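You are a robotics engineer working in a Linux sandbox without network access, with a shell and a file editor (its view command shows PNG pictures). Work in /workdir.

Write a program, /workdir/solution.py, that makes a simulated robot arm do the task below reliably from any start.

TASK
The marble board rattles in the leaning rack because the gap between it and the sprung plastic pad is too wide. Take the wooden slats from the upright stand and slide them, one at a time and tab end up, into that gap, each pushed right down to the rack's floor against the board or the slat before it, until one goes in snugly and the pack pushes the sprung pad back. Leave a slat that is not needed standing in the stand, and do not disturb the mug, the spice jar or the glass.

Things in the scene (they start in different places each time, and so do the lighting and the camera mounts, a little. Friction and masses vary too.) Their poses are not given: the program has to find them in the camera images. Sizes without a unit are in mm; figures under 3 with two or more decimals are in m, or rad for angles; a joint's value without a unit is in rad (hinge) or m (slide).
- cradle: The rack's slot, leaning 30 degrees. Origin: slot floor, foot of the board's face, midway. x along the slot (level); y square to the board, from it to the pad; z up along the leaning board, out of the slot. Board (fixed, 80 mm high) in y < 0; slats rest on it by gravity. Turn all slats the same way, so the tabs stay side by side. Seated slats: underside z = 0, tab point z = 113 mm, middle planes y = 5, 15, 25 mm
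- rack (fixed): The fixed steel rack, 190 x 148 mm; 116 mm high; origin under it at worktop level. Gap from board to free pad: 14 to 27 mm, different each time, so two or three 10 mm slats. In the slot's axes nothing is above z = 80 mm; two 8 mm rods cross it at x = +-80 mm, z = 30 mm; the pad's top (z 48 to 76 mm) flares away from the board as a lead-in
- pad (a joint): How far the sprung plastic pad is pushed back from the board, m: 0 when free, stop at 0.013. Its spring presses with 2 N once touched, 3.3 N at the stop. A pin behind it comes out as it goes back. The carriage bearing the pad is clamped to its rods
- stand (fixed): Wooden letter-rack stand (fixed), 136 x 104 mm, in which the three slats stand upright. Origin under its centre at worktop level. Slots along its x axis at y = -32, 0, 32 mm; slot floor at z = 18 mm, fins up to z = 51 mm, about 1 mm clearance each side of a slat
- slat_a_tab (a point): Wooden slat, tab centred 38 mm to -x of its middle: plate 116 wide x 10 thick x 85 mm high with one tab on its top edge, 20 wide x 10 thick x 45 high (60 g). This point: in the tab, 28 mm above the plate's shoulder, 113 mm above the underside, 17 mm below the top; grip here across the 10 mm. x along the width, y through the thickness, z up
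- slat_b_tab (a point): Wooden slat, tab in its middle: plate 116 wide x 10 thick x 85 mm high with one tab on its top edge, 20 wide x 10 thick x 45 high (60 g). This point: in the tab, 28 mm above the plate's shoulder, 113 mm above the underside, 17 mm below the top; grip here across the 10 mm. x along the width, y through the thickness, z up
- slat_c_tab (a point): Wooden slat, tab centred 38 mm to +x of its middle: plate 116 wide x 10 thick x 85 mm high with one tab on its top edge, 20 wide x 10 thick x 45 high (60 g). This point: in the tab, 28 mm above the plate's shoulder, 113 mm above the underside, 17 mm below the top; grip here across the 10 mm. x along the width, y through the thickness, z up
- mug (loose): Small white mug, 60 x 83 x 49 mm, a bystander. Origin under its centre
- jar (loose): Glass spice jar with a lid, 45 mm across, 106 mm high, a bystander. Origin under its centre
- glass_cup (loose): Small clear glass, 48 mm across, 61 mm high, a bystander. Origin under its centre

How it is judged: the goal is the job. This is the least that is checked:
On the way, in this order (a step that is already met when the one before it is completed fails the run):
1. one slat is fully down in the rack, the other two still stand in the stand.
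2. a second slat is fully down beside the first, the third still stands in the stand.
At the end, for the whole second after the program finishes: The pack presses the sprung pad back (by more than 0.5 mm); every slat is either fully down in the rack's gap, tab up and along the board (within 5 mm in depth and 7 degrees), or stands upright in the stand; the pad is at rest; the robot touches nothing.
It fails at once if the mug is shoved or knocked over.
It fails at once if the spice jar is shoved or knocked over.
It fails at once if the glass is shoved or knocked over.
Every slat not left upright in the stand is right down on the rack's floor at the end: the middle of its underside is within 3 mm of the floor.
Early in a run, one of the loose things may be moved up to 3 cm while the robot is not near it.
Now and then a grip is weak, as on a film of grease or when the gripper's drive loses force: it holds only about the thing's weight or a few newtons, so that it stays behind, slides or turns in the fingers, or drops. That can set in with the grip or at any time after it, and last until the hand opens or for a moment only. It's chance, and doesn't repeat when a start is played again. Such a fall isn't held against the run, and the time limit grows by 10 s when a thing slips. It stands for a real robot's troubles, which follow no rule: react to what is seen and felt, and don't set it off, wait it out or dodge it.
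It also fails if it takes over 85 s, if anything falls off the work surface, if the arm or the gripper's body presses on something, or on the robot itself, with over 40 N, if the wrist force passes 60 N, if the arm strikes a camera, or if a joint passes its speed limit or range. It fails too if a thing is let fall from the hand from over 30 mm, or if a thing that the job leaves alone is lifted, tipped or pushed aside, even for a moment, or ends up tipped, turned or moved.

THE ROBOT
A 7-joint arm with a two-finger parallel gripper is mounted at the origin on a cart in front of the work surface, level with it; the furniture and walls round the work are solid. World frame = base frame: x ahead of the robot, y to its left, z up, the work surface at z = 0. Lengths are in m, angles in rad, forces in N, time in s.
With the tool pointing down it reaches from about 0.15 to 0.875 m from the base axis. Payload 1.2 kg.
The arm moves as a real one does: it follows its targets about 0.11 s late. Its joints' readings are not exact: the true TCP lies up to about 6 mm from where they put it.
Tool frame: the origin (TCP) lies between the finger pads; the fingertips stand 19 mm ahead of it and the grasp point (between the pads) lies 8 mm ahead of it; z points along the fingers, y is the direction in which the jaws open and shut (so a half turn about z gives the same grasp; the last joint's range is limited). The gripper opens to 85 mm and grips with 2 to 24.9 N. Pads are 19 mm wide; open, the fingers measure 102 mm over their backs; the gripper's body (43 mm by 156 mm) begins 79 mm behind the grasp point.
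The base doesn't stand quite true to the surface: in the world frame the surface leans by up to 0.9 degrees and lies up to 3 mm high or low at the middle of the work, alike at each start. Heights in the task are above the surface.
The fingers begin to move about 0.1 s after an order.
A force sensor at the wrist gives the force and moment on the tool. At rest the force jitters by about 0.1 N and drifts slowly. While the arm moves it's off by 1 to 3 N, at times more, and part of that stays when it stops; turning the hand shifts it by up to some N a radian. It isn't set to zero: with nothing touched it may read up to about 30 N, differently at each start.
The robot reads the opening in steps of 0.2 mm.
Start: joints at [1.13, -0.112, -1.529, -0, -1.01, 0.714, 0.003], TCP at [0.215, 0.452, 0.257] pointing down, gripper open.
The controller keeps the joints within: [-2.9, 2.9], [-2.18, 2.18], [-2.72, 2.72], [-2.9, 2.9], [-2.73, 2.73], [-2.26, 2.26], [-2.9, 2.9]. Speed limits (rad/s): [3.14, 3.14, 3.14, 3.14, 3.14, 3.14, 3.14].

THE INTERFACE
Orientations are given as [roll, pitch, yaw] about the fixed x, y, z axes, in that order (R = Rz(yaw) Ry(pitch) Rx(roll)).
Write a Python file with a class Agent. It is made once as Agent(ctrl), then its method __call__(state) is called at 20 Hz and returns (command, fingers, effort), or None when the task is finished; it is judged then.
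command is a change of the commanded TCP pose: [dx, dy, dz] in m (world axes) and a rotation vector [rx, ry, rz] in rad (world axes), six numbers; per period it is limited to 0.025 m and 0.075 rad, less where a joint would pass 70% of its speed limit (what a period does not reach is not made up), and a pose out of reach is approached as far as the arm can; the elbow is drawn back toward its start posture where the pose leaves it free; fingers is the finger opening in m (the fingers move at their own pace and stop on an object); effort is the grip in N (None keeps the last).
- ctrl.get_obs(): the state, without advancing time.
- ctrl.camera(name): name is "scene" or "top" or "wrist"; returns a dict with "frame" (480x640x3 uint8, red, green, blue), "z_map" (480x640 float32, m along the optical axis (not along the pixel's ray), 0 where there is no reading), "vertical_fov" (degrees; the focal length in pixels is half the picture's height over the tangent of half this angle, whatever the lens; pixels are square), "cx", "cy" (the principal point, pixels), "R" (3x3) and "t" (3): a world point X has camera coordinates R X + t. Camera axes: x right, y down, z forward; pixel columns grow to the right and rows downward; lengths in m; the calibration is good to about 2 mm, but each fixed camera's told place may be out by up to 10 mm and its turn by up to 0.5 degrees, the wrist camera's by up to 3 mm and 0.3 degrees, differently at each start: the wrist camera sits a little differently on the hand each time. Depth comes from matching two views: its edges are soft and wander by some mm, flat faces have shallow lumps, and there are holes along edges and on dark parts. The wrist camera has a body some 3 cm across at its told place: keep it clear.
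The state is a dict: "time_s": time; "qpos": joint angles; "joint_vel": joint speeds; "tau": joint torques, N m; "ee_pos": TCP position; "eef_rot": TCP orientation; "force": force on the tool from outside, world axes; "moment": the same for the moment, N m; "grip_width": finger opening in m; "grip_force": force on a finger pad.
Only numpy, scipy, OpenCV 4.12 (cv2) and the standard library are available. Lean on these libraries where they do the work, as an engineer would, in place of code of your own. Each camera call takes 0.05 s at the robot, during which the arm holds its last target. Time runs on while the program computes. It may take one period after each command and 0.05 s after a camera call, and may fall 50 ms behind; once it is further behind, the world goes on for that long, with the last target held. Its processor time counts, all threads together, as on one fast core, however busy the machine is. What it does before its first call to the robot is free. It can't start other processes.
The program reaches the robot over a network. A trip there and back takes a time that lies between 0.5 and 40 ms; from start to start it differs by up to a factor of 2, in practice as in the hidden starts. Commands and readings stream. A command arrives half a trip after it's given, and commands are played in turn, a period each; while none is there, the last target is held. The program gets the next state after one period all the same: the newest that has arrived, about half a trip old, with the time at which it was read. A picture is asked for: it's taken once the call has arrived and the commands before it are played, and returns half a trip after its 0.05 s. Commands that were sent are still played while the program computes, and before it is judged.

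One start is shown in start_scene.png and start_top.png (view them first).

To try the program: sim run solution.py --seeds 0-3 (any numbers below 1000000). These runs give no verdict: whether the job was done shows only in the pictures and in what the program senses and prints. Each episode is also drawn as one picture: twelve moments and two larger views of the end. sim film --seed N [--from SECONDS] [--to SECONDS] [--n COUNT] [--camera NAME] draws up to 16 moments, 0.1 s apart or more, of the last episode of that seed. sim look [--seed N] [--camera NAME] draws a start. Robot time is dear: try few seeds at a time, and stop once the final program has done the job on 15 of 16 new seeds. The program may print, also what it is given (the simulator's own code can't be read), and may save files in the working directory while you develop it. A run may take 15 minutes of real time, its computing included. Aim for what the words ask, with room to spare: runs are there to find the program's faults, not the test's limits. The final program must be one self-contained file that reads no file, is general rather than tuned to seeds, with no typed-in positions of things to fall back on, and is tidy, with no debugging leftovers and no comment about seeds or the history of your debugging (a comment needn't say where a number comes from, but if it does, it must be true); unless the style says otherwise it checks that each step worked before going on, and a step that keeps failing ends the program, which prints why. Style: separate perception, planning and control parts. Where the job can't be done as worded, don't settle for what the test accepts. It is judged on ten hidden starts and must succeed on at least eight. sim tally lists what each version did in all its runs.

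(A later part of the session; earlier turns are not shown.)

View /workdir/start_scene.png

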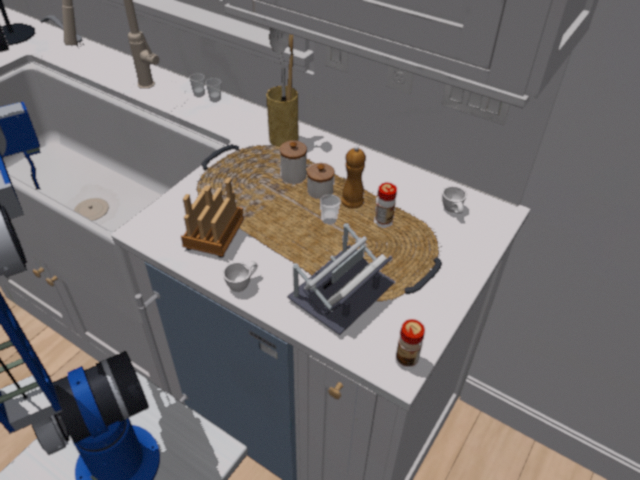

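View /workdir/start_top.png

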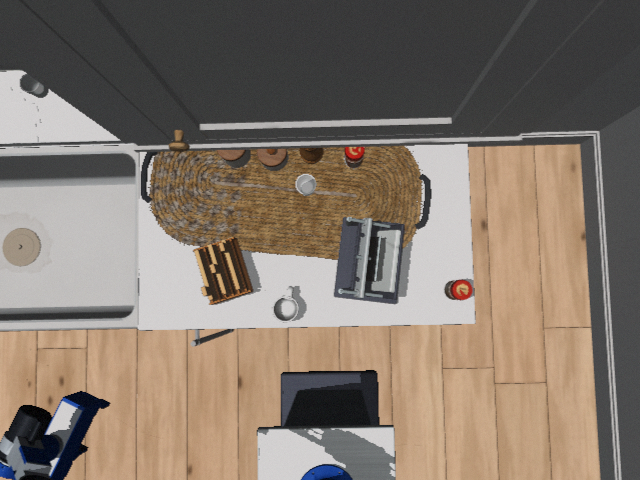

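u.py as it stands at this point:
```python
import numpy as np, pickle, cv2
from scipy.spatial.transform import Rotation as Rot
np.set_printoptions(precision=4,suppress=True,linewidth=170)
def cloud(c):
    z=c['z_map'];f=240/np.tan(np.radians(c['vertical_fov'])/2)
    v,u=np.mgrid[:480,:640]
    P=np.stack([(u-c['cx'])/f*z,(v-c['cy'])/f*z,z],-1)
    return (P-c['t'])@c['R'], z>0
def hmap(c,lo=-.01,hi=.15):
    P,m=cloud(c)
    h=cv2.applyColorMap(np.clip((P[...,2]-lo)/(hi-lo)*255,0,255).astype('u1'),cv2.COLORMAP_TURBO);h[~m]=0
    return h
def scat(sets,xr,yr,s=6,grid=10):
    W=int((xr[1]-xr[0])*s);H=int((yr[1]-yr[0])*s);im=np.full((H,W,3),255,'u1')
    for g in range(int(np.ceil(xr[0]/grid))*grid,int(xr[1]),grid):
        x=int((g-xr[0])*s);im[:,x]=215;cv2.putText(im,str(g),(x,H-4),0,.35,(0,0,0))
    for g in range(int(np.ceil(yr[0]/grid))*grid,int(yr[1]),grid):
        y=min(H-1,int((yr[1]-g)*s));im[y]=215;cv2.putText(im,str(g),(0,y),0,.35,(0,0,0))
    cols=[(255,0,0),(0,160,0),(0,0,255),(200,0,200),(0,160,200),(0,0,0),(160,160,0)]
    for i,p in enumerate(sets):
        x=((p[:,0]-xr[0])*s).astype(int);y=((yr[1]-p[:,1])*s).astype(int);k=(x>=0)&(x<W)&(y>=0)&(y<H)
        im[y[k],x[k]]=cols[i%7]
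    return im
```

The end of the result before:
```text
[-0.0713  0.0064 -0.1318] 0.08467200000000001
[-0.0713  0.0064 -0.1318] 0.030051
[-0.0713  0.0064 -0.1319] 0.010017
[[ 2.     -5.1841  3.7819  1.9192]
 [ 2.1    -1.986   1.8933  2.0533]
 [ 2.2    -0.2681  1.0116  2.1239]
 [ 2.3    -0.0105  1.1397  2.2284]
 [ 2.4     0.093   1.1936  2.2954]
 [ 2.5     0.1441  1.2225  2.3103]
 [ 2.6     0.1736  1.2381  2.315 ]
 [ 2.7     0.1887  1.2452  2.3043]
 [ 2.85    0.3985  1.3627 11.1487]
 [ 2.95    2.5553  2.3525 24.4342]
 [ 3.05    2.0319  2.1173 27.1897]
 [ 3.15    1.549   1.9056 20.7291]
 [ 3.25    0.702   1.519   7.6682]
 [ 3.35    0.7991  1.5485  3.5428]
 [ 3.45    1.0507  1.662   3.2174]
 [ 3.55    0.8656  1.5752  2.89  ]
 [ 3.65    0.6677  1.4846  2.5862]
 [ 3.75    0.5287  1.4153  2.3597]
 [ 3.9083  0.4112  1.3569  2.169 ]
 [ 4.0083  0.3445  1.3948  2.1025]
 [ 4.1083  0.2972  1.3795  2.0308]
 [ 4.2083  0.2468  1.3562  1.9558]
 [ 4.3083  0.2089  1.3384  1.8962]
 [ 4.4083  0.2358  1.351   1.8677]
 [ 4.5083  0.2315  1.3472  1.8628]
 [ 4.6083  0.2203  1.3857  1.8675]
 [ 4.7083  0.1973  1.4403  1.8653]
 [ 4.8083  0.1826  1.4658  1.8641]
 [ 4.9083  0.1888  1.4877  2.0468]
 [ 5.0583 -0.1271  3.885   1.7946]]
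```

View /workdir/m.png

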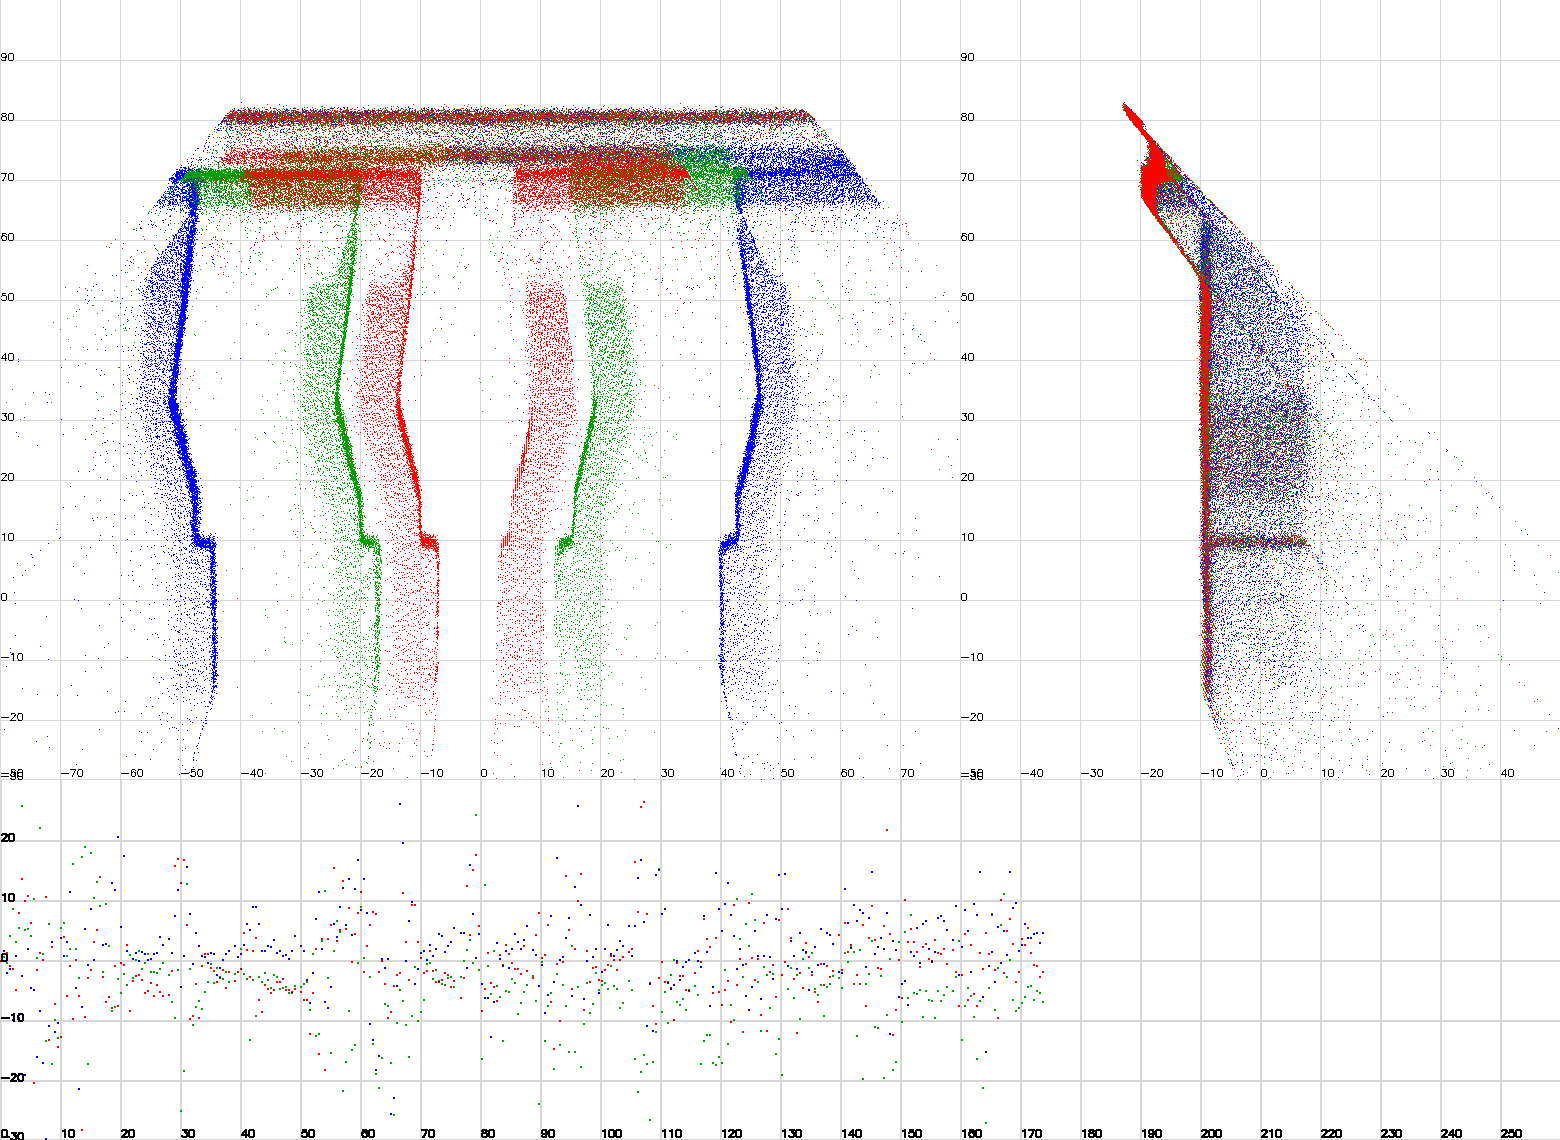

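```bash
cd /workdir; cat > per.py <<'E'
"""Pack a leaning rack with wooden slats until its sprung pad is pushed back."""
from dataclasses import dataclass

import cv2
import numpy as np
from scipy.spatial import cKDTree
from scipy.spatial.transform import Rotation

cv2.setNumThreads(1)

# ----------------------------------------------------------------------------
# Geometry. Poses are 4x4 matrices; lengths are in m.
# ----------------------------------------------------------------------------
MM = 1e-3
LEAN = np.radians(30)
SLOT_HEIGHT = 35 * MM            # slot origin above the worktop
THICKNESS = 10 * MM
HALF_WIDTH = 58 * MM
SHOULDER = 85 * MM
TAB_TOP = 130 * MM
TAB_OFFSETS = (-38 * MM, 0.0, 38 * MM)
STAND_SLOTS = (-32 * MM, 0.0, 32 * MM)
STAND_FLOOR = 18 * MM
FINGER_HALF_WIDTH = 9.5 * MM


def pose(position=(0, 0, 0), rotvec=(0, 0, 0)):
    matrix = np.eye(4)
    matrix[:3, :3] = Rotation.from_rotvec(rotvec).as_matrix()
    matrix[:3, 3] = position
    return matrix


def shift(x=0.0, y=0.0, z=0.0):
    return pose((x, y, z))


def turn(x=0.0, y=0.0, z=0.0):
    return pose(rotvec=(x, y, z))


def apply(frame, points):
    return points @ frame[:3, :3].T + frame[:3, 3]


def rotvec_of(matrix):
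    return Rotation.from_matrix(matrix[:3, :3]).as_rotvec()


def tool_pose(state):
    return pose(state["ee_pos"], Rotation.from_euler("xyz", state["eef_rot"]).as_rotvec())


inv = np.linalg.inv


class Failure(Exception):
    """A step that cannot be made to work."""


# ----------------------------------------------------------------------------
# Perception
# ----------------------------------------------------------------------------
class Cloud:
    """Surface points with their normals."""

    def __init__(self, points, normals):
        self.points, self.normals = points, normals

    def __len__(self):
        return len(self.points)

    def __getitem__(self, index):
        return Cloud(self.points[index], self.normals[index])

    def __add__(self, other):
        return Cloud(np.vstack([self.points, other.points]), np.vstack([self.normals, other.normals]))

    def moved(self, frame):
        return Cloud(apply(frame, self.points), self.normals @ frame[:3, :3].T)

    def within(self, x, y, z):
        """The part inside a box whose limits are given in mm."""
        low, high = np.array([x, y, z]).T * MM
        return self[np.all((self.points > low) & (self.points < high), axis=1)]

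    def facing(self, direction, cosine=0.85):
        return self[self.normals @ np.asarray(direction, float) > cosine]

    def thinned(self, count):
        return self[::max(1, len(self) // count)]


def depth_cloud(picture, grazing=0.2):
    """World cloud of a picture, without the smeared readings along depth edges."""
    raw = picture["z_map"]
    valid = (raw > 0).astype(np.float32)
    focal = raw.shape[0] / 2 / np.tan(np.radians(picture["vertical_fov"]) / 2)
    rows, cols = np.indices(raw.shape, dtype=np.float32)
    rays = np.dstack([(cols - picture["cx"]) / focal, (rows - picture["cy"]) / focal, np.ones_like(raw)])
    support = cv2.GaussianBlur(valid, (0, 0), 1.3)
    smooth = (rays * (cv2.GaussianBlur(raw, (0, 0), 1.3) / np.maximum(support, 1e-3))[..., None]).astype(np.float32)
    keep = (raw > 0) & (support > 0.6) & ((rows + cols) % 2 == 0)
    normals = np.cross(cv2.Sobel(smooth, -1, 0, 1)[keep], cv2.Sobel(smooth, -1, 1, 0)[keep])
    normals /= np.linalg.norm(normals, axis=1, keepdims=True) + 1e-12
    rays = rays[keep]
    frontal = -np.sum(normals * rays, axis=1) / np.linalg.norm(rays, axis=1) > grazing
    to_camera = np.eye(4)
    to_camera[:3, :3], to_camera[:3, 3] = picture["R"], picture["t"]
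    return Cloud(rays * raw[keep][:, None], normals)[frontal].moved(inv(to_camera))


def box(x, y, z, spacing=1.5):
    """Samples of a box's faces; limits in mm."""
    limits = (x, y, z)
    points, normals = [], []
    for axis in range(3):
        for side, sign in enumerate((-1, 1)):
            ticks = [np.linspace(a, b, int((b - a) / spacing) + 2) for a, b in limits]
            ticks[axis] = [limits[axis][side]]
            face = np.stack(np.meshgrid(*ticks), -1).reshape(-1, 3)
            points.append(face)
            normals.append(np.tile(sign * np.eye(3)[axis], (len(face), 1)))
    return Cloud(np.vstack(points) * MM, np.vstack(normals))


def rod(x, y, z, radius):
    """Samples of a round rod that runs along y; sizes in mm."""
    angle, along = (grid.ravel() for grid in np.meshgrid(np.arange(0, 2 * np.pi, 0.2), np.arange(*y, 1.5)))
    normals = np.c_[np.cos(angle), 0 * angle, np.sin(angle)]
    return Cloud((radius * normals + np.c_[0 * along + x, along, 0 * along + z]) * MM, normals)


class Shape:
    """A rigid model that can be fitted to a cloud."""

    NORMAL_WEIGHT = 5 * MM

    def __init__(self, surface):
        self.surface = surface
        self.tree = cKDTree(self._features(surface))
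        self.limits = np.c_[surface.points.min(0), surface.points.max(0)] / MM

    def _features(self, cloud):
        return np.hstack([cloud.points, self.NORMAL_WEIGHT * cloud.normals])

    def matches(self, local, reach):
        """Pairs of seen and model points that agree in place and normal."""
        distance, index = self.tree.query(self._features(local), distance_upper_bound=reach)
        found = np.isfinite(distance)
        return local[found], self.surface[index[found]]

    def fit(self, cloud, start, reaches=(10, 8, 6, 5, 4, 3, 3, 3), stiffness=(0, 0, 0, 0, 0, 0), count=2000):
        """Point-to-plane ICP. `stiffness` holds the turn and the shift, in the model's axes, to `start`."""
        near = cloud.moved(inv(start)).within(*(self.limits + [-reaches[0], reaches[0]])).thinned(count)
        hold = np.diag(np.asarray(stiffness, float) + [0.005, 0.005, 0.005, 0.1, 0.1, 0.1])
        change = np.eye(4)
        for reach in reaches:
            seen, model = self.matches(near.moved(inv(change)), reach * MM)
            offset = seen.points - model.points
            sideways = offset - np.sum(offset * model.normals, axis=1, keepdims=True) * model.normals
            overhang = np.linalg.norm(sideways, axis=1, keepdims=True) > 1.2 * MM
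            direction = np.where(overhang, offset / (np.linalg.norm(offset, axis=1, keepdims=True) + 1e-12),
                                 model.normals)
            error = np.sum(offset * direction, axis=1)
            weight = 1 / np.sqrt(1 + (error / (0.3 * reach * MM)) ** 2)
            rows = np.hstack([np.cross(model.points, direction), direction]) * weight[:, None]
            moved = np.r_[rotvec_of(change), change[:3, 3]]
            step = np.linalg.lstsq(np.vstack([rows, hold]), np.r_[error * weight, -hold @ moved], rcond=None)[0]
            change = change @ pose(step[3:], step[:3])
        return start @ change

    def support(self, cloud, frame):
        """How many of the cloud's points lie on the shape at this pose."""
        near = cloud.moved(inv(frame)).within(*(self.limits + [-3, 3]))
        return len(self.matches(near, 2.5 * MM)[0])


def height_map(points, corner, size, cell):
    """Highest point in each cell (rows along y); -1 where there is none."""
    index = np.floor((points[:, :2] - corner) / cell).astype(int)
    inside = np.all((index >= 0) & (index < size), axis=1)
    heights = np.full(size[::-1], -1.0, np.float32)
    np.maximum.at(heights, (index[inside, 1], index[inside, 0]), points[inside, 2])
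    return heights


def search_upright(cloud, surface, centre, radius, yaws, cell):
    """Place and yaw of a model that stands on the worktop, by matching height maps."""
    def relief(heights):
        filled = np.where(heights < -0.5, cv2.dilate(heights, np.ones((3, 3))), heights)
        return cv2.GaussianBlur(np.clip(filled, 0, 0.11), (0, 0), 4 * MM / cell)

    half = int(np.linalg.norm(surface.points[:, :2], axis=1).max() / cell) + 3
    span = half + int(radius / cell)
    corner = np.asarray(centre[:2]) - span * cell
    points = cloud.points[cloud.points[:, 2] < 0.17]
    scene = relief(height_map(points, corner, (2 * span, 2 * span), cell))
    template = height_map(surface.points, -half * cell, (2 * half, 2 * half), cell)
    mask = cv2.dilate((template > -0.5).astype(np.float32), np.ones((5, 5)))
    template = relief(template)
    candidates = []
    for yaw in yaws:
        warp = cv2.getRotationMatrix2D((half - 0.5, half - 0.5), -np.degrees(yaw), 1)
        turned, turned_mask = (cv2.warpAffine(image, warp, image.shape) for image in (template, mask))
        cost, _, place, _ = cv2.minMaxLoc(cv2.matchTemplate(scene, turned, cv2.TM_SQDIFF, mask=turned_mask))
        candidates.append((cost, yaw, *(corner + (np.array(place) + half) * cell)))
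    cost, yaw, x, y = min(candidates)
    return pose((x, y, 0), (0, 0, yaw)), np.sqrt(max(cost, 0) / mask.sum())


def slat_surface(tab):
    x = tab / MM
    return box((-58, 58), (-5, 5), (0, 85)) + box((x - 10, x + 10), (-5, 5), (85, 130))


SLOT_IN_RACK = shift(z=SLOT_HEIGHT) @ turn(x=LEAN)
RACK = Shape(box((-70, 70), (-14, 0), (0, 80))          # board
             + rod(-80, (-10, 90), 30, 4) + rod(80, (-10, 90), 30, 4)
             + box((-95, 95), (-68, 80), (10, 18)).moved(inv(SLOT_IN_RACK)))   # base plate
RACK_OUTLINE = (RACK.surface + box((-85, 85), (-20, -14), (0, 80)) + box((-50, 50), (22, 38), (0, 65))
                + box((-88, 88), (42, 54), (0, 45))).moved(SLOT_IN_RACK)
SLATS = {tab: Shape(slat_surface(tab)) for tab in TAB_OFFSETS}
STAND_OUTLINE = sum((box((-58, 58), (y / MM - 5, y / MM + 5), (18, 103)) for y in STAND_SLOTS),
                    box((-68, 68), (-52, 52), (0, 45)))
E
cat > a3.py <<'E'
from u import *
from per import *
import time
d=pickle.load(open('d/s0.pkl','rb'))
log,sh=pickle.load(open('d/p1.pkl','rb'))
t=time.time();c=depth_cloud(d['top'],0);print(time.time()-t)
r,e=search_upright(c,RACK_OUTLINE,(.55,0),.4,np.radians(np.arange(-180,180,6)),.005);print(time.time()-t,r[:3,3],np.degrees(rotvec_of(r)),e)
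s,e=search_upright(c,STAND_OUTLINE,(.55,0),.4,np.radians(np.arange(-90,90,6)),.005);print(time.time()-t,s[:3,3],np.degrees(rotvec_of(s)),e)
S=[]
for k in (3,4,5,6,7,8):
    c=depth_cloud(sh[k]);t=time.time()
    f=RACK.fit(c,r@SLOT_IN_RACK,reaches=(20,15,10,8,6,5,4,3,3,3));g=f@inv(SLOT_IN_RACK)
    print(k,round(time.time()-t,2),f[:3,3],np.degrees(rotvec_of(g)),RACK.support(c,f))
    S.append(c.moved(inv(f)).points*1e3)
a=scat([q[abs(q[:,0])<45][:,1:] for q in S],(-70,110),(-80,90),6)
b=scat([apply(SLOT_IN_RACK,q/1e3)[:,1:]*1e3 for q in S if 1 for q in [q[(abs(q[:,0])>72)&(abs(q[:,0])<97)]]],(-100,100),(-20,150),6)
c=scat([q[(q[:,2]>20)&(q[:,2]<60)&(q[:,1]>0)&(q[:,1]<20)][:,[0,2]] for q in S],(-100,100),(10,70),6)
e=scat([apply(SLOT_IN_RACK,q/1e3)[:,[0,2]]*1e3 for q in S for q in [q[(abs(q[:,0])>20)&(abs(q[:,1]-30)<60)]]],(-110,70),(-10,50),6)
cv2.imwrite('m.png',np.vstack([np.hstack([a,b]),np.hstack([c,e])]))
for k in (0,1):
    c=depth_cloud(sh[k]);s2,e=search_upright(c,STAND_OUTLINE,s[:3,3],.03,rotvec_of(s)[2]+np.radians(np.arange(-10,11,2)),.002);print(s2[:3,3],np.degrees(rotvec_of(s2)),e)
    for y,tab in zip(STAND_SLOTS,TAB_OFFSETS):
        f=SLATS[tab].fit(c,s2@shift(0,y,.018));print(f[:3,3],np.degrees(rotvec_of(f)),SLATS[tab].support(c,f))
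E
python3 a3.py
```

View /workdir/m.png

```text
0.040982723236083984
0.20043516159057617 [ 0.54  -0.125  0.   ] [  0.   0. -12.] 0.01096014
0.2781796455383301 [0.52 0.26 0.  ] [ 0.  0. 12.] 0.016697882
3 0.04 [ 0.5384 -0.1246  0.0374] [ -0.0124  -1.3089 -10.8686] 7773
4 0.04 [ 0.5378 -0.1247  0.0378] [ -0.0512  -1.2368 -10.6589] 15670
5 0.04 [ 0.5369 -0.1256  0.0361] [  0.5645  -1.2456 -10.7725] 6144
6 0.03 [ 0.5367 -0.1264  0.0358] [ -0.1282  -1.3233 -10.7483] 8789
7 0.04 [ 0.5381 -0.1221  0.0373] [  0.4532  -1.041  -10.5672] 10085
8 0.04 [ 0.5377 -0.1251  0.0394] [ -0.3414  -1.2463 -10.6758] 9798
[0.518 0.256 0.   ] [0. 0. 8.] 0.021794036
[0.5203 0.2168 0.0196] [-6.1972 -1.5603  9.0624] 609
[0.5146 0.2483 0.0195] [-5.7274 -1.586   8.1145] 676
[0.514  0.2845 0.0194] [-2.8682 -1.4525  5.953 ] 1218
[0.518 0.254 0.   ] [0. 0. 8.] 0.020775538
[0.5199 0.218  0.0196] [-3.7877 -1.407   8.4219] 1203
[0.5134 0.248  0.0197] [-5.3084 -1.4905  8.0481] 1318
[0.5124 0.2882 0.0195] [ 0.1955 -1.1749  8.4285] 3378
```

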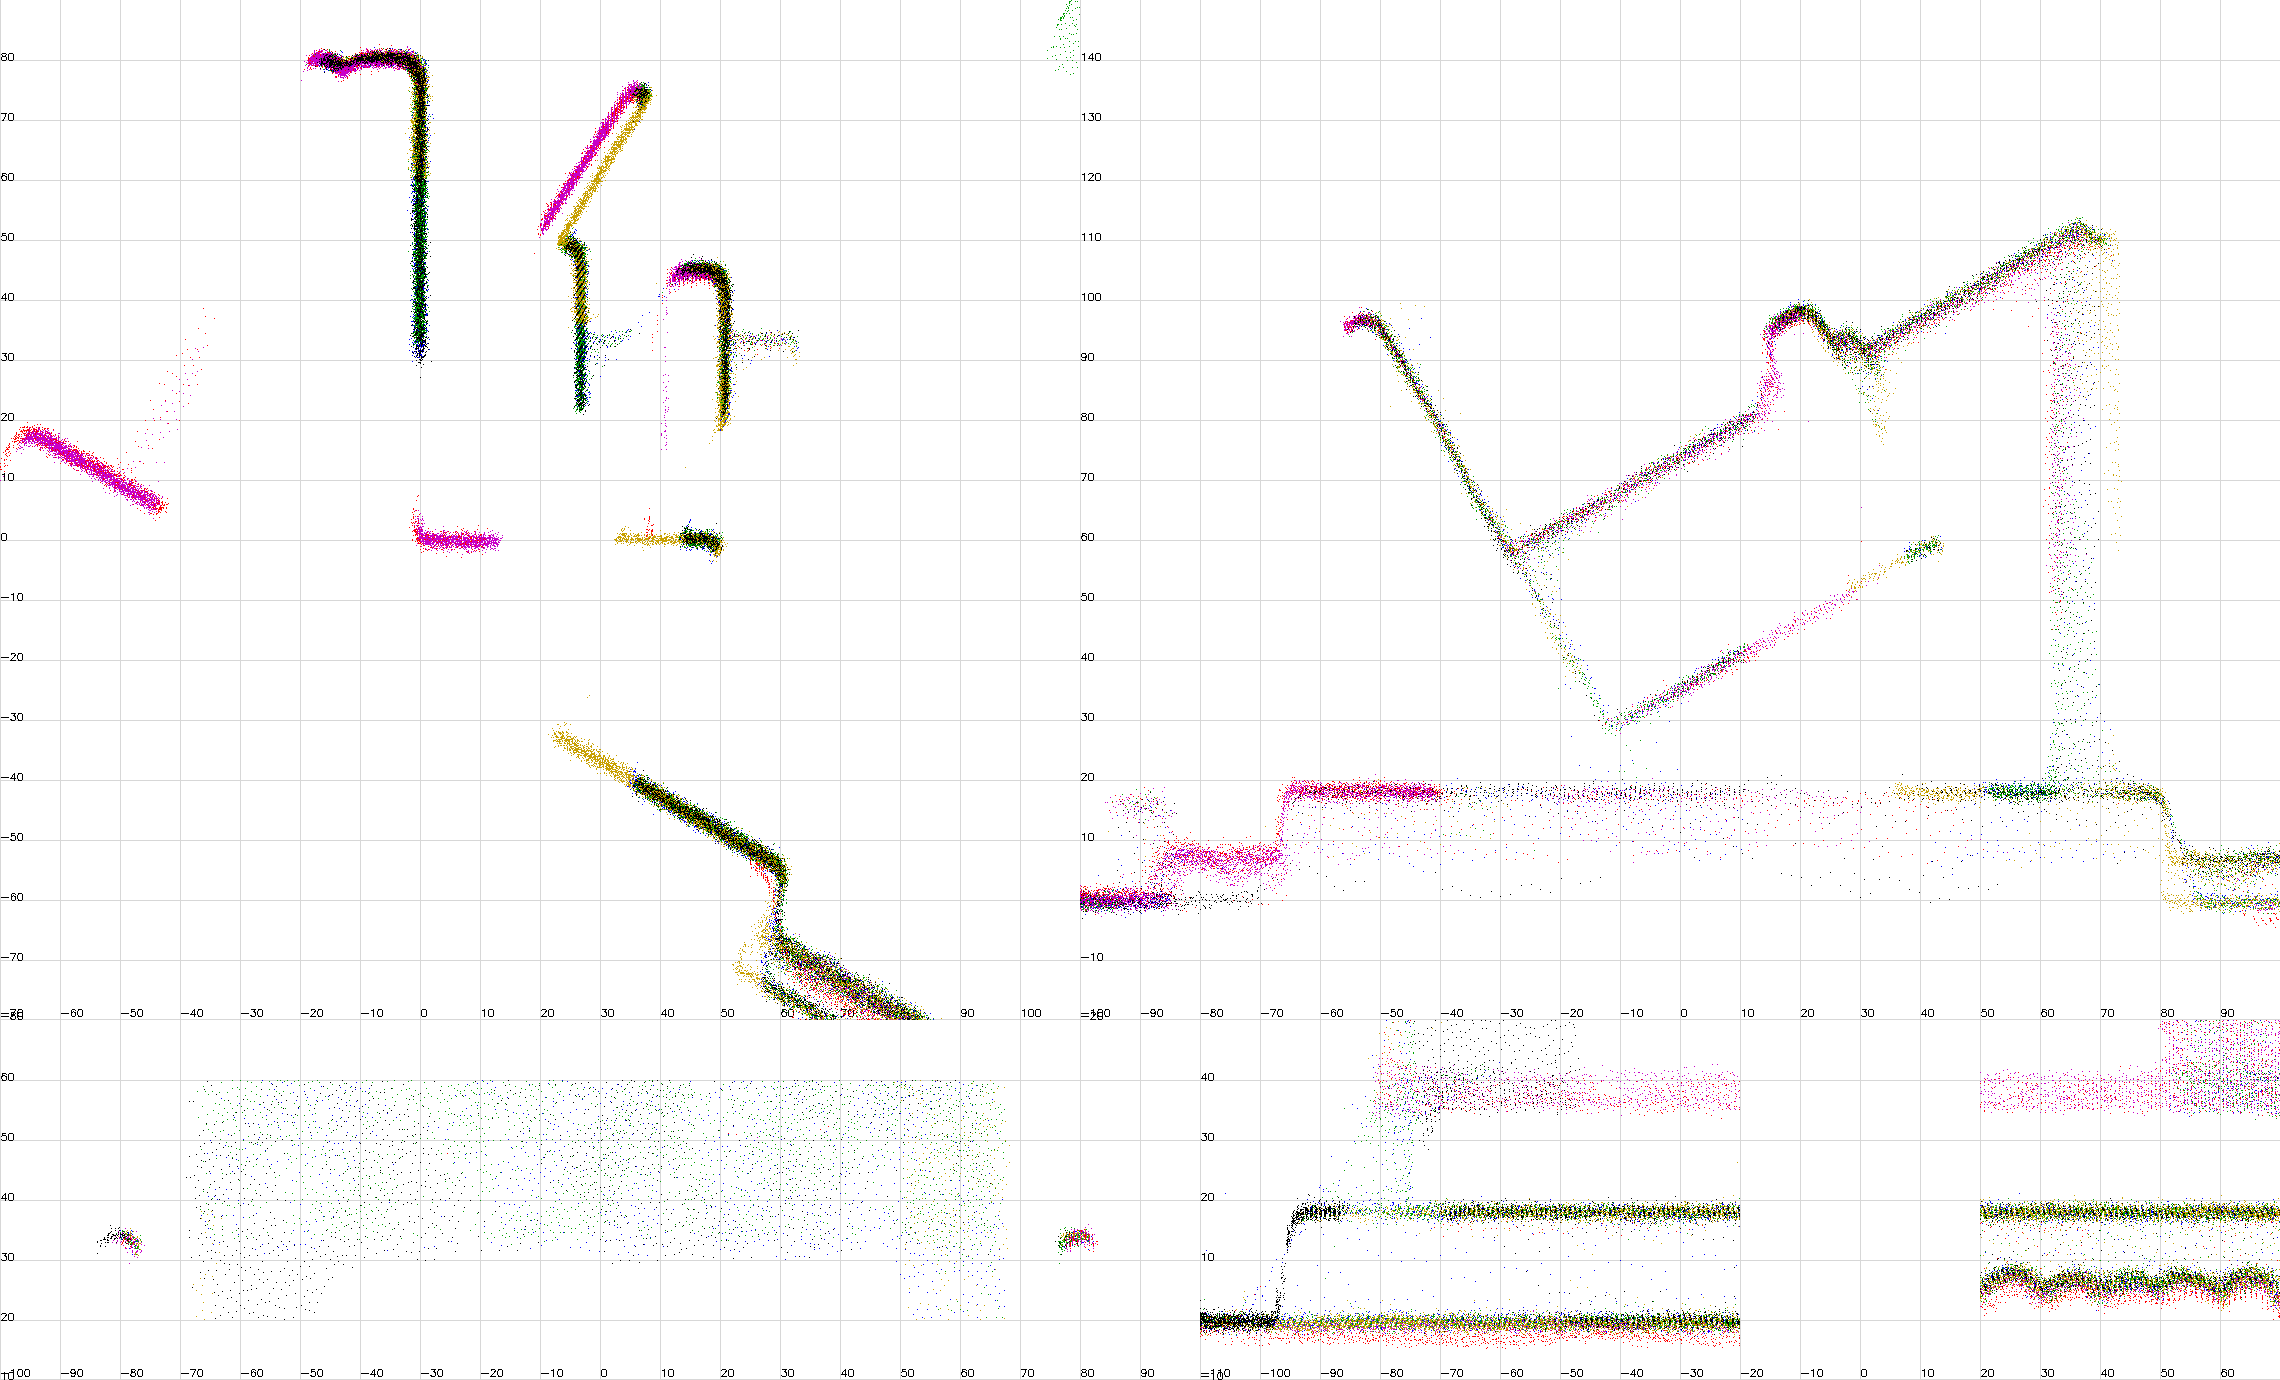

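```bash
cd /workdir; cat > ctl.py <<'E'


def camera_offset(hand, opening):
    """Error of the wrist camera's told place, in tool axes, from where it sees the fingers."""
    half = opening / 2 / MM
    left = hand.within((-12, 12), (-half - 7, -half + 7), (-7, 12)).facing((0, 1, 0), 0.8)
    right = hand.within((-12, 12), (half - 7, half + 7), (-7, 12)).facing((0, -1, 0), 0.8)
    edges = hand.within((-16, -3), (-half - 18, half + 18), (-45, 10)).facing((-1, 0, 0), 0.9)
    if min(len(left), len(right), len(edges)) < 15:
        raise Failure("the wrist camera does not see the fingers")
    return np.array([np.median(edges.points[:, 0]) + FINGER_HALF_WIDTH,
                     (np.median(left.points[:, 1]) + np.median(right.points[:, 1])) / 2, 0.0])


def flare_foot(local):
    flare = local.within((-42, 42), (8, 60), (54, 72)).facing((0, -0.83, 0.56), 0.9)
    return np.median(flare.points[:, 1] - (flare.points[:, 2] - 48 * MM) * 0.667), len(flare)


def slats_in_stand(cloud, stand):
    local = cloud.moved(inv(stand))
    found = []
    for y in STAND_SLOTS:
        top = local.within((-65, 65), (y / MM - 14, y / MM + 14), (138, 158)).facing((0, 0, 1))
        if len(top) < 15:
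            continue
        x, y, _ = np.median(top.points, axis=0)
        tab = min(TAB_OFFSETS, key=lambda offset: abs(offset - x))
        found.append((tab, SLATS[tab].fit(cloud, stand @ shift(x - tab, y, STAND_FLOOR), stiffness=(20, 0, 0, 0, 0, 0))))
    return dict(found)


GRIP_HEIGHT = 118 * MM


def grip_on(tab):
    return shift(tab, 0, GRIP_HEIGHT) @ turn(y=np.pi)


PERIOD = 0.05


class Arm:
    def __init__(self, state):
        self.state = state
        self.target = tool_pose(state)
        self.opening = 0.085
        self.effort = 24.9

    @property
    def pose(self):
        return tool_pose(self.state)

    def step(self, target):
        command = np.r_[target[:3, 3] - self.target[:3, 3], rotvec_of(target @ inv(self.target))]
        self.target = target
        yield command, self.opening, self.effort

    def hold(self, seconds):
        for _ in range(round(seconds / PERIOD)):
            yield from self.step(self.target)

    def path(self, waypoints, speed, turn_rate=0.9, blend=0.35):
        start = self.target
        knots = np.array([np.r_[w[:3, 3], rotvec_of(w @ inv(start))] for w in [start, *waypoints]])
        legs = np.diff(knots, axis=0)
        times = np.r_[0, np.cumsum(np.maximum(np.linalg.norm(legs[:, :3], axis=1) / speed,
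                                              np.linalg.norm(legs[:, 3:], axis=1) / turn_rate) + 1e-3)]
        window = np.hanning(round(blend / PERIOD) + 2)[1:-1]
        ticks = np.arange(2 - len(window), times[-1] / PERIOD + len(window)) * PERIOD
        samples = np.column_stack([np.convolve(np.interp(ticks, times, column), window / window.sum(), "valid") for column in knots.T])
        return [shift(*s[:3]) @ turn(*s[3:]) @ shift(*-start[:3, 3]) @ start for s in samples]

    def move(self, *waypoints, speed=0.25, settle=0.3):
        for target in self.path(waypoints, speed):
            yield from self.step(target)
        yield from self.hold(settle)

    def trim(self):
        """Make the target refer to the pose that the arm reports at rest."""
        self.target = self.pose


class Agent:
    def __init__(self, ctrl):
        self.ctrl = ctrl
        self.arm = Arm(ctrl.get_obs())
        self.job = self.run()
        self.off = np.zeros(3)

    def __call__(self, state):
        self.arm.state = state
        return next(self.job, None)

    def look(self):
        return depth_cloud(self.ctrl.camera("wrist")).moved(shift(*(-self.arm.pose[:3, :3] @ self.off)))

    def run(self):
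        arm = self.arm
        c = depth_cloud(self.ctrl.camera("top"), 0)
        rack, e = search_upright(c, RACK_OUTLINE, (.55, 0), .4, np.radians(np.arange(-180, 180, 6)), .005)
        stand, e2 = search_upright(c, STAND_OUTLINE, (.55, 0), .4, np.radians(np.arange(-90, 90, 6)), .005)
        self.off = camera_offset(self.look().moved(inv(arm.pose)), arm.state["grip_width"])
        print(e, e2, self.off)
        slot = rack @ SLOT_IN_RACK
        down = turn(y=np.pi)
        yield from arm.move(stand @ shift(0, 0, .24) @ down, slot @ shift(-.02, .07, .17) @ down, speed=.35, settle=.5)
        arm.trim()
        c = self.look()
        slot = RACK.fit(c, slot, reaches=(25, 20, 15, 10, 8, 6, 5, 4, 3, 3, 3))
        yield from arm.move(slot @ shift(-.02, .0, .17) @ down)
        c2 = self.look()
        print(slot[:3, 3])
        slot = RACK.fit(c + c2, slot)
        print(slot[:3, 3], flare_foot(c2.moved(inv(slot))))
        gap = flare_foot(c2.moved(inv(slot)))[0]
        for k, tab in enumerate(np.array(TAB_OFFSETS)[[0, 2, 1] if gap > .0195 else [0, 1]]):
            arm.opening = .03
            yield from arm.move(slot @ shift(0, .04, .2) @ down, stand @ shift(-.01, 0, .2) @ down, speed=.35, settle=.5)
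            arm.trim()
            c = self.look()
            if k == 0:
                stand, e = search_upright(c, STAND_OUTLINE, stand[:3, 3], .03, rotvec_of(stand)[2] + np.radians(np.arange(-10, 11, 2)), .002)
            slats = slats_in_stand(c, stand)
            print({t: (s[:3, 3], np.degrees(rotvec_of(s))) for t, s in slats.items()})
            slat, grip = slats[tab], grip_on(tab)
            yield from arm.move(slat @ shift(z=.05) @ grip, slat @ grip, speed=.12)
            arm.opening = 0
            yield from arm.hold(.7)
            self.look()
            yield from arm.move(slat @ shift(z=.045) @ grip, speed=.1)
            self.look()
            y = (k + .5) * THICKNESS
            yield from arm.move(slat @ shift(z=.145) @ grip, slot @ shift(0, y + .05, .125) @ grip, slot @ shift(0, y + .0025, .095) @ grip, settle=.5)
            arm.trim()
            self.look()
            f0 = arm.state["force"]
            for t in arm.path([slot @ shift(0, y + a * MM, z * MM) @ grip for a, z in ((2.5, 77), (.3, 68), (.3, 10))], .04) + [None]:
                if t is None or np.linalg.norm(arm.state["force"] - f0) > 20:
                    break
                yield from arm.step(t)
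            for t in arm.path([arm.target @ shift(z=.016)], .012):
                if (arm.state["force"] - f0) @ slot[:3, 2] > 12:
                    break
                yield from arm.step(t)
            yield from arm.hold(.5)
            self.look()
            arm.opening = .03
            yield from arm.hold(.5)
            yield from arm.move(arm.target @ shift(z=-.04), slot @ shift(-.02, .01, .17) @ down, speed=.15)
            c = self.look()
            print(flare_foot(c.moved(inv(slot))))
            self.slot = slot
E
cat > rec.py <<'E'


import pickle as _pk, os as _os
_Base = Agent
class _Tap:
    def __init__(s, c): s.c = c; s.shots = []; s.st = None
    def get_obs(s): s.st = s.c.get_obs(); return s.st
    def camera(s, n):
        p = s.c.camera(n); s.shots.append(dict(p, name=n, obs=s.st)); return p
class Agent(_Base):
    def __init__(s, ctrl):
        np.set_printoptions(precision=4, suppress=True, linewidth=200)
        s._tap = _Tap(ctrl); s._log = []
        super().__init__(s._tap)
    def _save(s):
        n = len([f for f in _os.listdir('/workdir/d') if f.startswith('r')])
        key = 'r%03d_%04d' % (n, int(abs(s._tap.shots[0]['t'][0]) * 1e6) % 10000)
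        print('saved', key)
        _pk.dump(dict(log=s._log, shots=s._tap.shots, slot=getattr(s, 'slot', None), stand=getattr(s, 'stand', None)), open('/workdir/d/%s.pkl' % key, 'wb'))
    def __call__(s, st):
        s._tap.st = st
        try:
            r = super().__call__(st)
        except Exception:
            s._save(); raise
        s._log.append((st, s.arm.target.copy(), s.arm.opening))
        if r is None: s._save()
        return r
E
cat per.py ctl.py rec.py > dev.py; sim run dev.py --seeds 0
```

```text
seed 0: stopped at 6.68 s: the program stopped with an error, or used up its computing time (6.68 s, 0.27 s of it while the program computed)
  peaks (forces smoothed over 0.04 s; joint_speed as a share of its limit): {'wrist_N': 2.24, 'joint_speed': 0.34}
  printed:
    Traceback (most recent call last):
      File "/workdir/dev.py", line 401, in __call__
        r = super().__call__(st)
      File "/workdir/dev.py", line 318, in __call__
        return next(self.job, None)
      File "/workdir/dev.py", line 351, in run
        slat, grip = slats[tab], grip_on(tab)
                     ~~~~~^^^^^
    KeyError: np.float64(-0.038)
    0.01096014 0.016697882 [ 0.0005 -0.002   0.    ]
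    [ 0.5385 -0.1249  0.0367]
    [ 0.5381 -0.1248  0.0367] (np.float64(0.016738702996868582), 1489)
    {0.0: (array([0.5126, 0.2602, 0.0189]), array([ 0.0645, -1.2289,  6.9675])), 0.038: (array([0.5118, 0.2883, 0.019 ]), array([ 0.0689, -1.3344,  9.4618]))}
    saved r000_1064
seed 0 drawn, picture: /workdir/pics/film_3_0.png
1 run
```

```bash
cd /workdir; cat >> u.py <<'E'
import glob
def load(n): return pickle.load(open(glob.glob('/workdir/d/r%03d*'%n)[0],'rb'))
def sheet(shots,cols=3,depth=False,name='m.png',scale=1):
    ims=[]
    for c in shots:
        im=c['frame'][...,::-1].copy();cv2.putText(im,'%.1f'%c['obs']['time_s'],(5,25),0,.8,(0,255,255),2);ims.append(im)
        if depth: ims.append(hmap(c,-.01,.3 if depth>1 else .15))
    while len(ims)%cols: ims.append(ims[0]*0)
    cv2.imwrite(name,cv2.resize(np.vstack([np.hstack(ims[i:i+cols]) for i in range(0,len(ims),cols)]),None,fx=scale,fy=scale,interpolation=cv2.INTER_AREA))
E
python3 -c "
from u import *
from per import *
d=load(0);sheet(d['shots'][2:],2,1)
c=depth_cloud(d['shots'][-1]);st=pose((.518,.254,0),(0,0,np.radians(8)))
q=c.moved(inv(st)).within((-80,80),(-70,70),(60,170)).points*1e3
cv2.imwrite('m2.png',np.hstack([scat([q[:,1:]],(-70,70),(50,170),5),scat([q[:,[0,2]]],(-70,70),(50,170),5)]))
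"
```

View /workdir/m.png

View /workdir/m2.png

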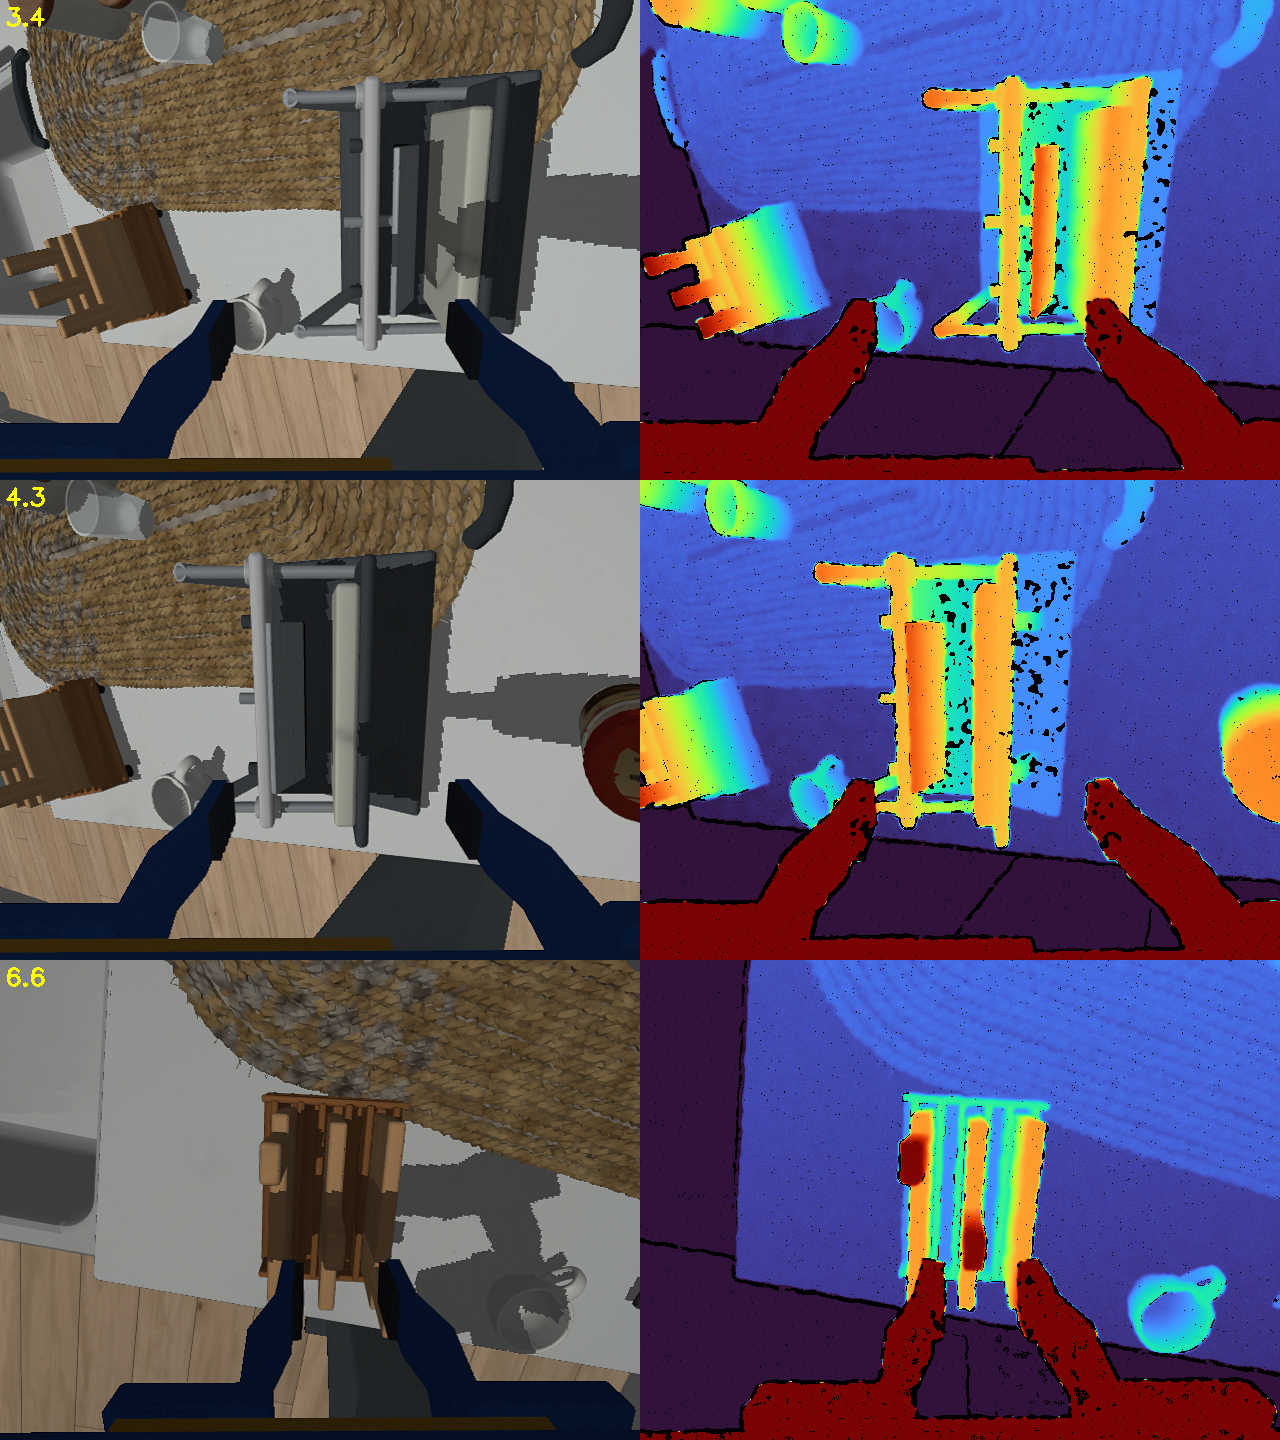

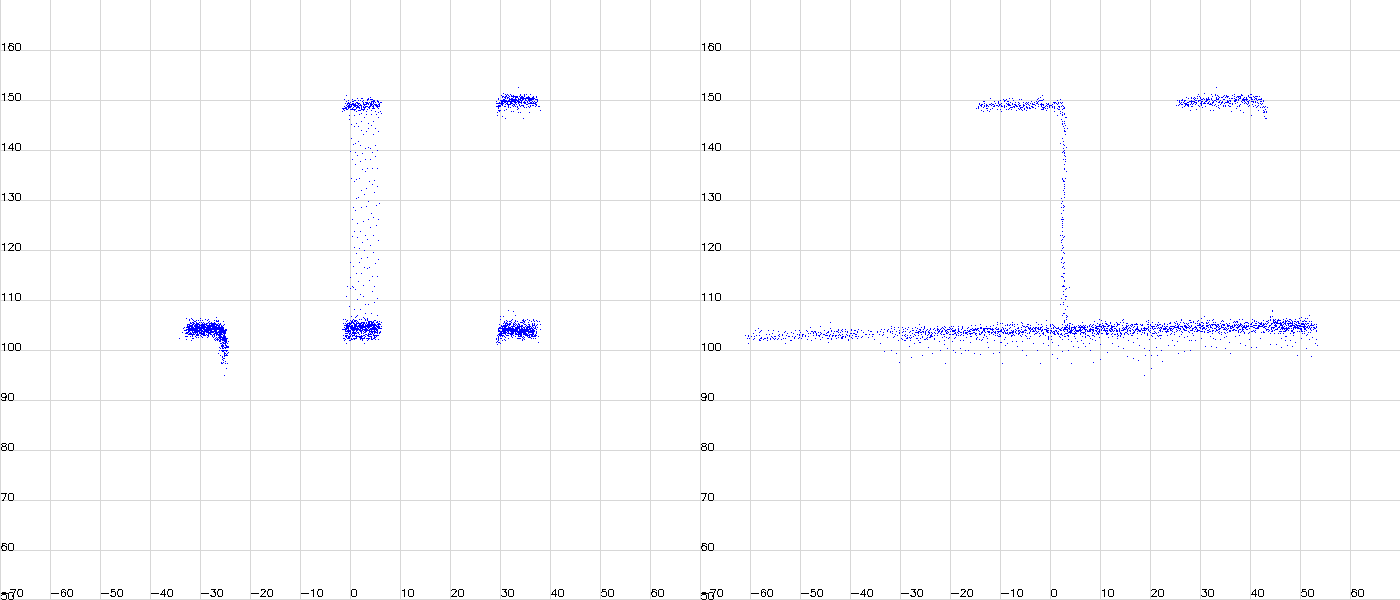

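```bash
cd /workdir; python3 - <<'E'
s=open('ctl.py').read()
s=s.replace("""            arm.opening = .03
            yield from arm.move(slot @ shift(0, .04, .2) @ down, stand @ shift(-.01, 0, .2) @ down""","""            arm.opening = .085
            yield from arm.move(slot @ shift(0, .04, .2) @ down, stand @ shift(-.04, 0, .2) @ down""")
s=s.replace("""            slats = slats_in_stand(c, stand)
""","""                stand = RIDGES.fit(c, stand, reaches=(10, 8, 6, 6, 6, 6, 6, 6))
                print(stand[:3, 3], np.degrees(rotvec_of(stand)))
                self.stand = stand
            slats = slats_in_stand(c, stand)
            arm.opening = .03
""")
s=s.replace("""def slats_in_stand(""","""RIDGES = Shape(sum((box((-56, 56), (y / MM - 1.5, y / MM + 1.5), (18, 103)) for y in STAND_SLOTS[1:]), box((-56, 56), (-33.5, -30.5), (18, 103))).facing((0, 0, 1)))


def slats_in_stand(""")
s=s.replace("""        x, y, _ = np.median""","""        x, _, _ = np.median""").replace("""SLATS[tab].fit(cloud, stand @ shift(x - tab, y, STAND_FLOOR), stiffness=(20, 0, 0, 0, 0, 0))""","stand @ shift(x - tab, y, STAND_FLOOR)")
open('ctl.py','w').write(s)
E
cat per.py ctl.py rec.py > dev.py; sim run dev.py --seeds 0-1
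```

```text
seed 0: ran (35.65 s, 0.4 s of it while the program computed)
  peaks (forces smoothed over 0.04 s; joint_speed as a share of its limit): {'wrist_N': 13.36, 'joint_speed': 0.34}
  printed:
    0.01096014 0.016697882 [ 0.0005 -0.002   0.    ]
    [ 0.5384 -0.1247  0.0366]
    [ 0.5375 -0.1244  0.0368] (np.float64(0.016756769795316876), 1504)
    [0.5161 0.2592 0.0012] [ 0.3296 -1.051   7.9716]
    {-0.038: (array([0.5205, 0.2274, 0.019 ]), array([ 0.3296, -1.051 ,  7.9716])), 0.0: (array([0.513 , 0.2587, 0.0191]), array([ 0.3296, -1.051 ,  7.9716])), 0.038: (array([0.5114, 0.2907, 0.0193]), array([ 0.3296, -1.051 ,  7.9716]))}
    (np.float64(0.016869466155257855), 1420)
    {0.0: (array([0.5133, 0.2587, 0.0191]), array([ 0.3296, -1.051 ,  7.9716])), 0.038: (array([0.5112, 0.2907, 0.0193]), array([ 0.3296, -1.051 ,  7.9716]))}
    (np.float64(0.018840478878642486), 1322)
    saved r001_1064
seed 1: ran (35.69 s, 0.34 s of it while the program computed)
  peaks (forces smoothed over 0.04 s; joint_speed as a share of its limit): {'wrist_N': 10.0, 'joint_speed': 0.46}
  printed:
    0.014223764 0.01724613 [-0.     0.001  0.   ]
    [ 0.5311 -0.0798  0.0359]
    [ 0.5302 -0.0797  0.0359] (np.float64(0.015376875976418302), 1484)
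    [0.4899 0.2292 0.0008] [ 0.1668 -1.0921 -2.9159]
    {-0.038: (array([0.4884, 0.1972, 0.0187]), array([ 0.1668, -1.0921, -2.9159])), 0.038: (array([0.4889, 0.2292, 0.0188]), array([ 0.1668, -1.0921, -2.9159])), 0.0: (array([0.4903, 0.2612, 0.0189]), array([ 0.1668, -1.0921, -2.9159]))}
    (np.float64(0.015496548897548396), 1410)
    {0.038: (array([0.4888, 0.2292, 0.0188]), array([ 0.1668, -1.0921, -2.9159])), 0.0: (array([0.4898, 0.2612, 0.0189]), array([ 0.1668, -1.0921, -2.9159]))}
    (np.float64(0.01879095916423473), 1308)
    saved r002_1289
seed 0 drawn, picture: /workdir/pics/film_5_0.png
seed 1 drawn, picture: /workdir/pics/film_5_1.png
2 run
```

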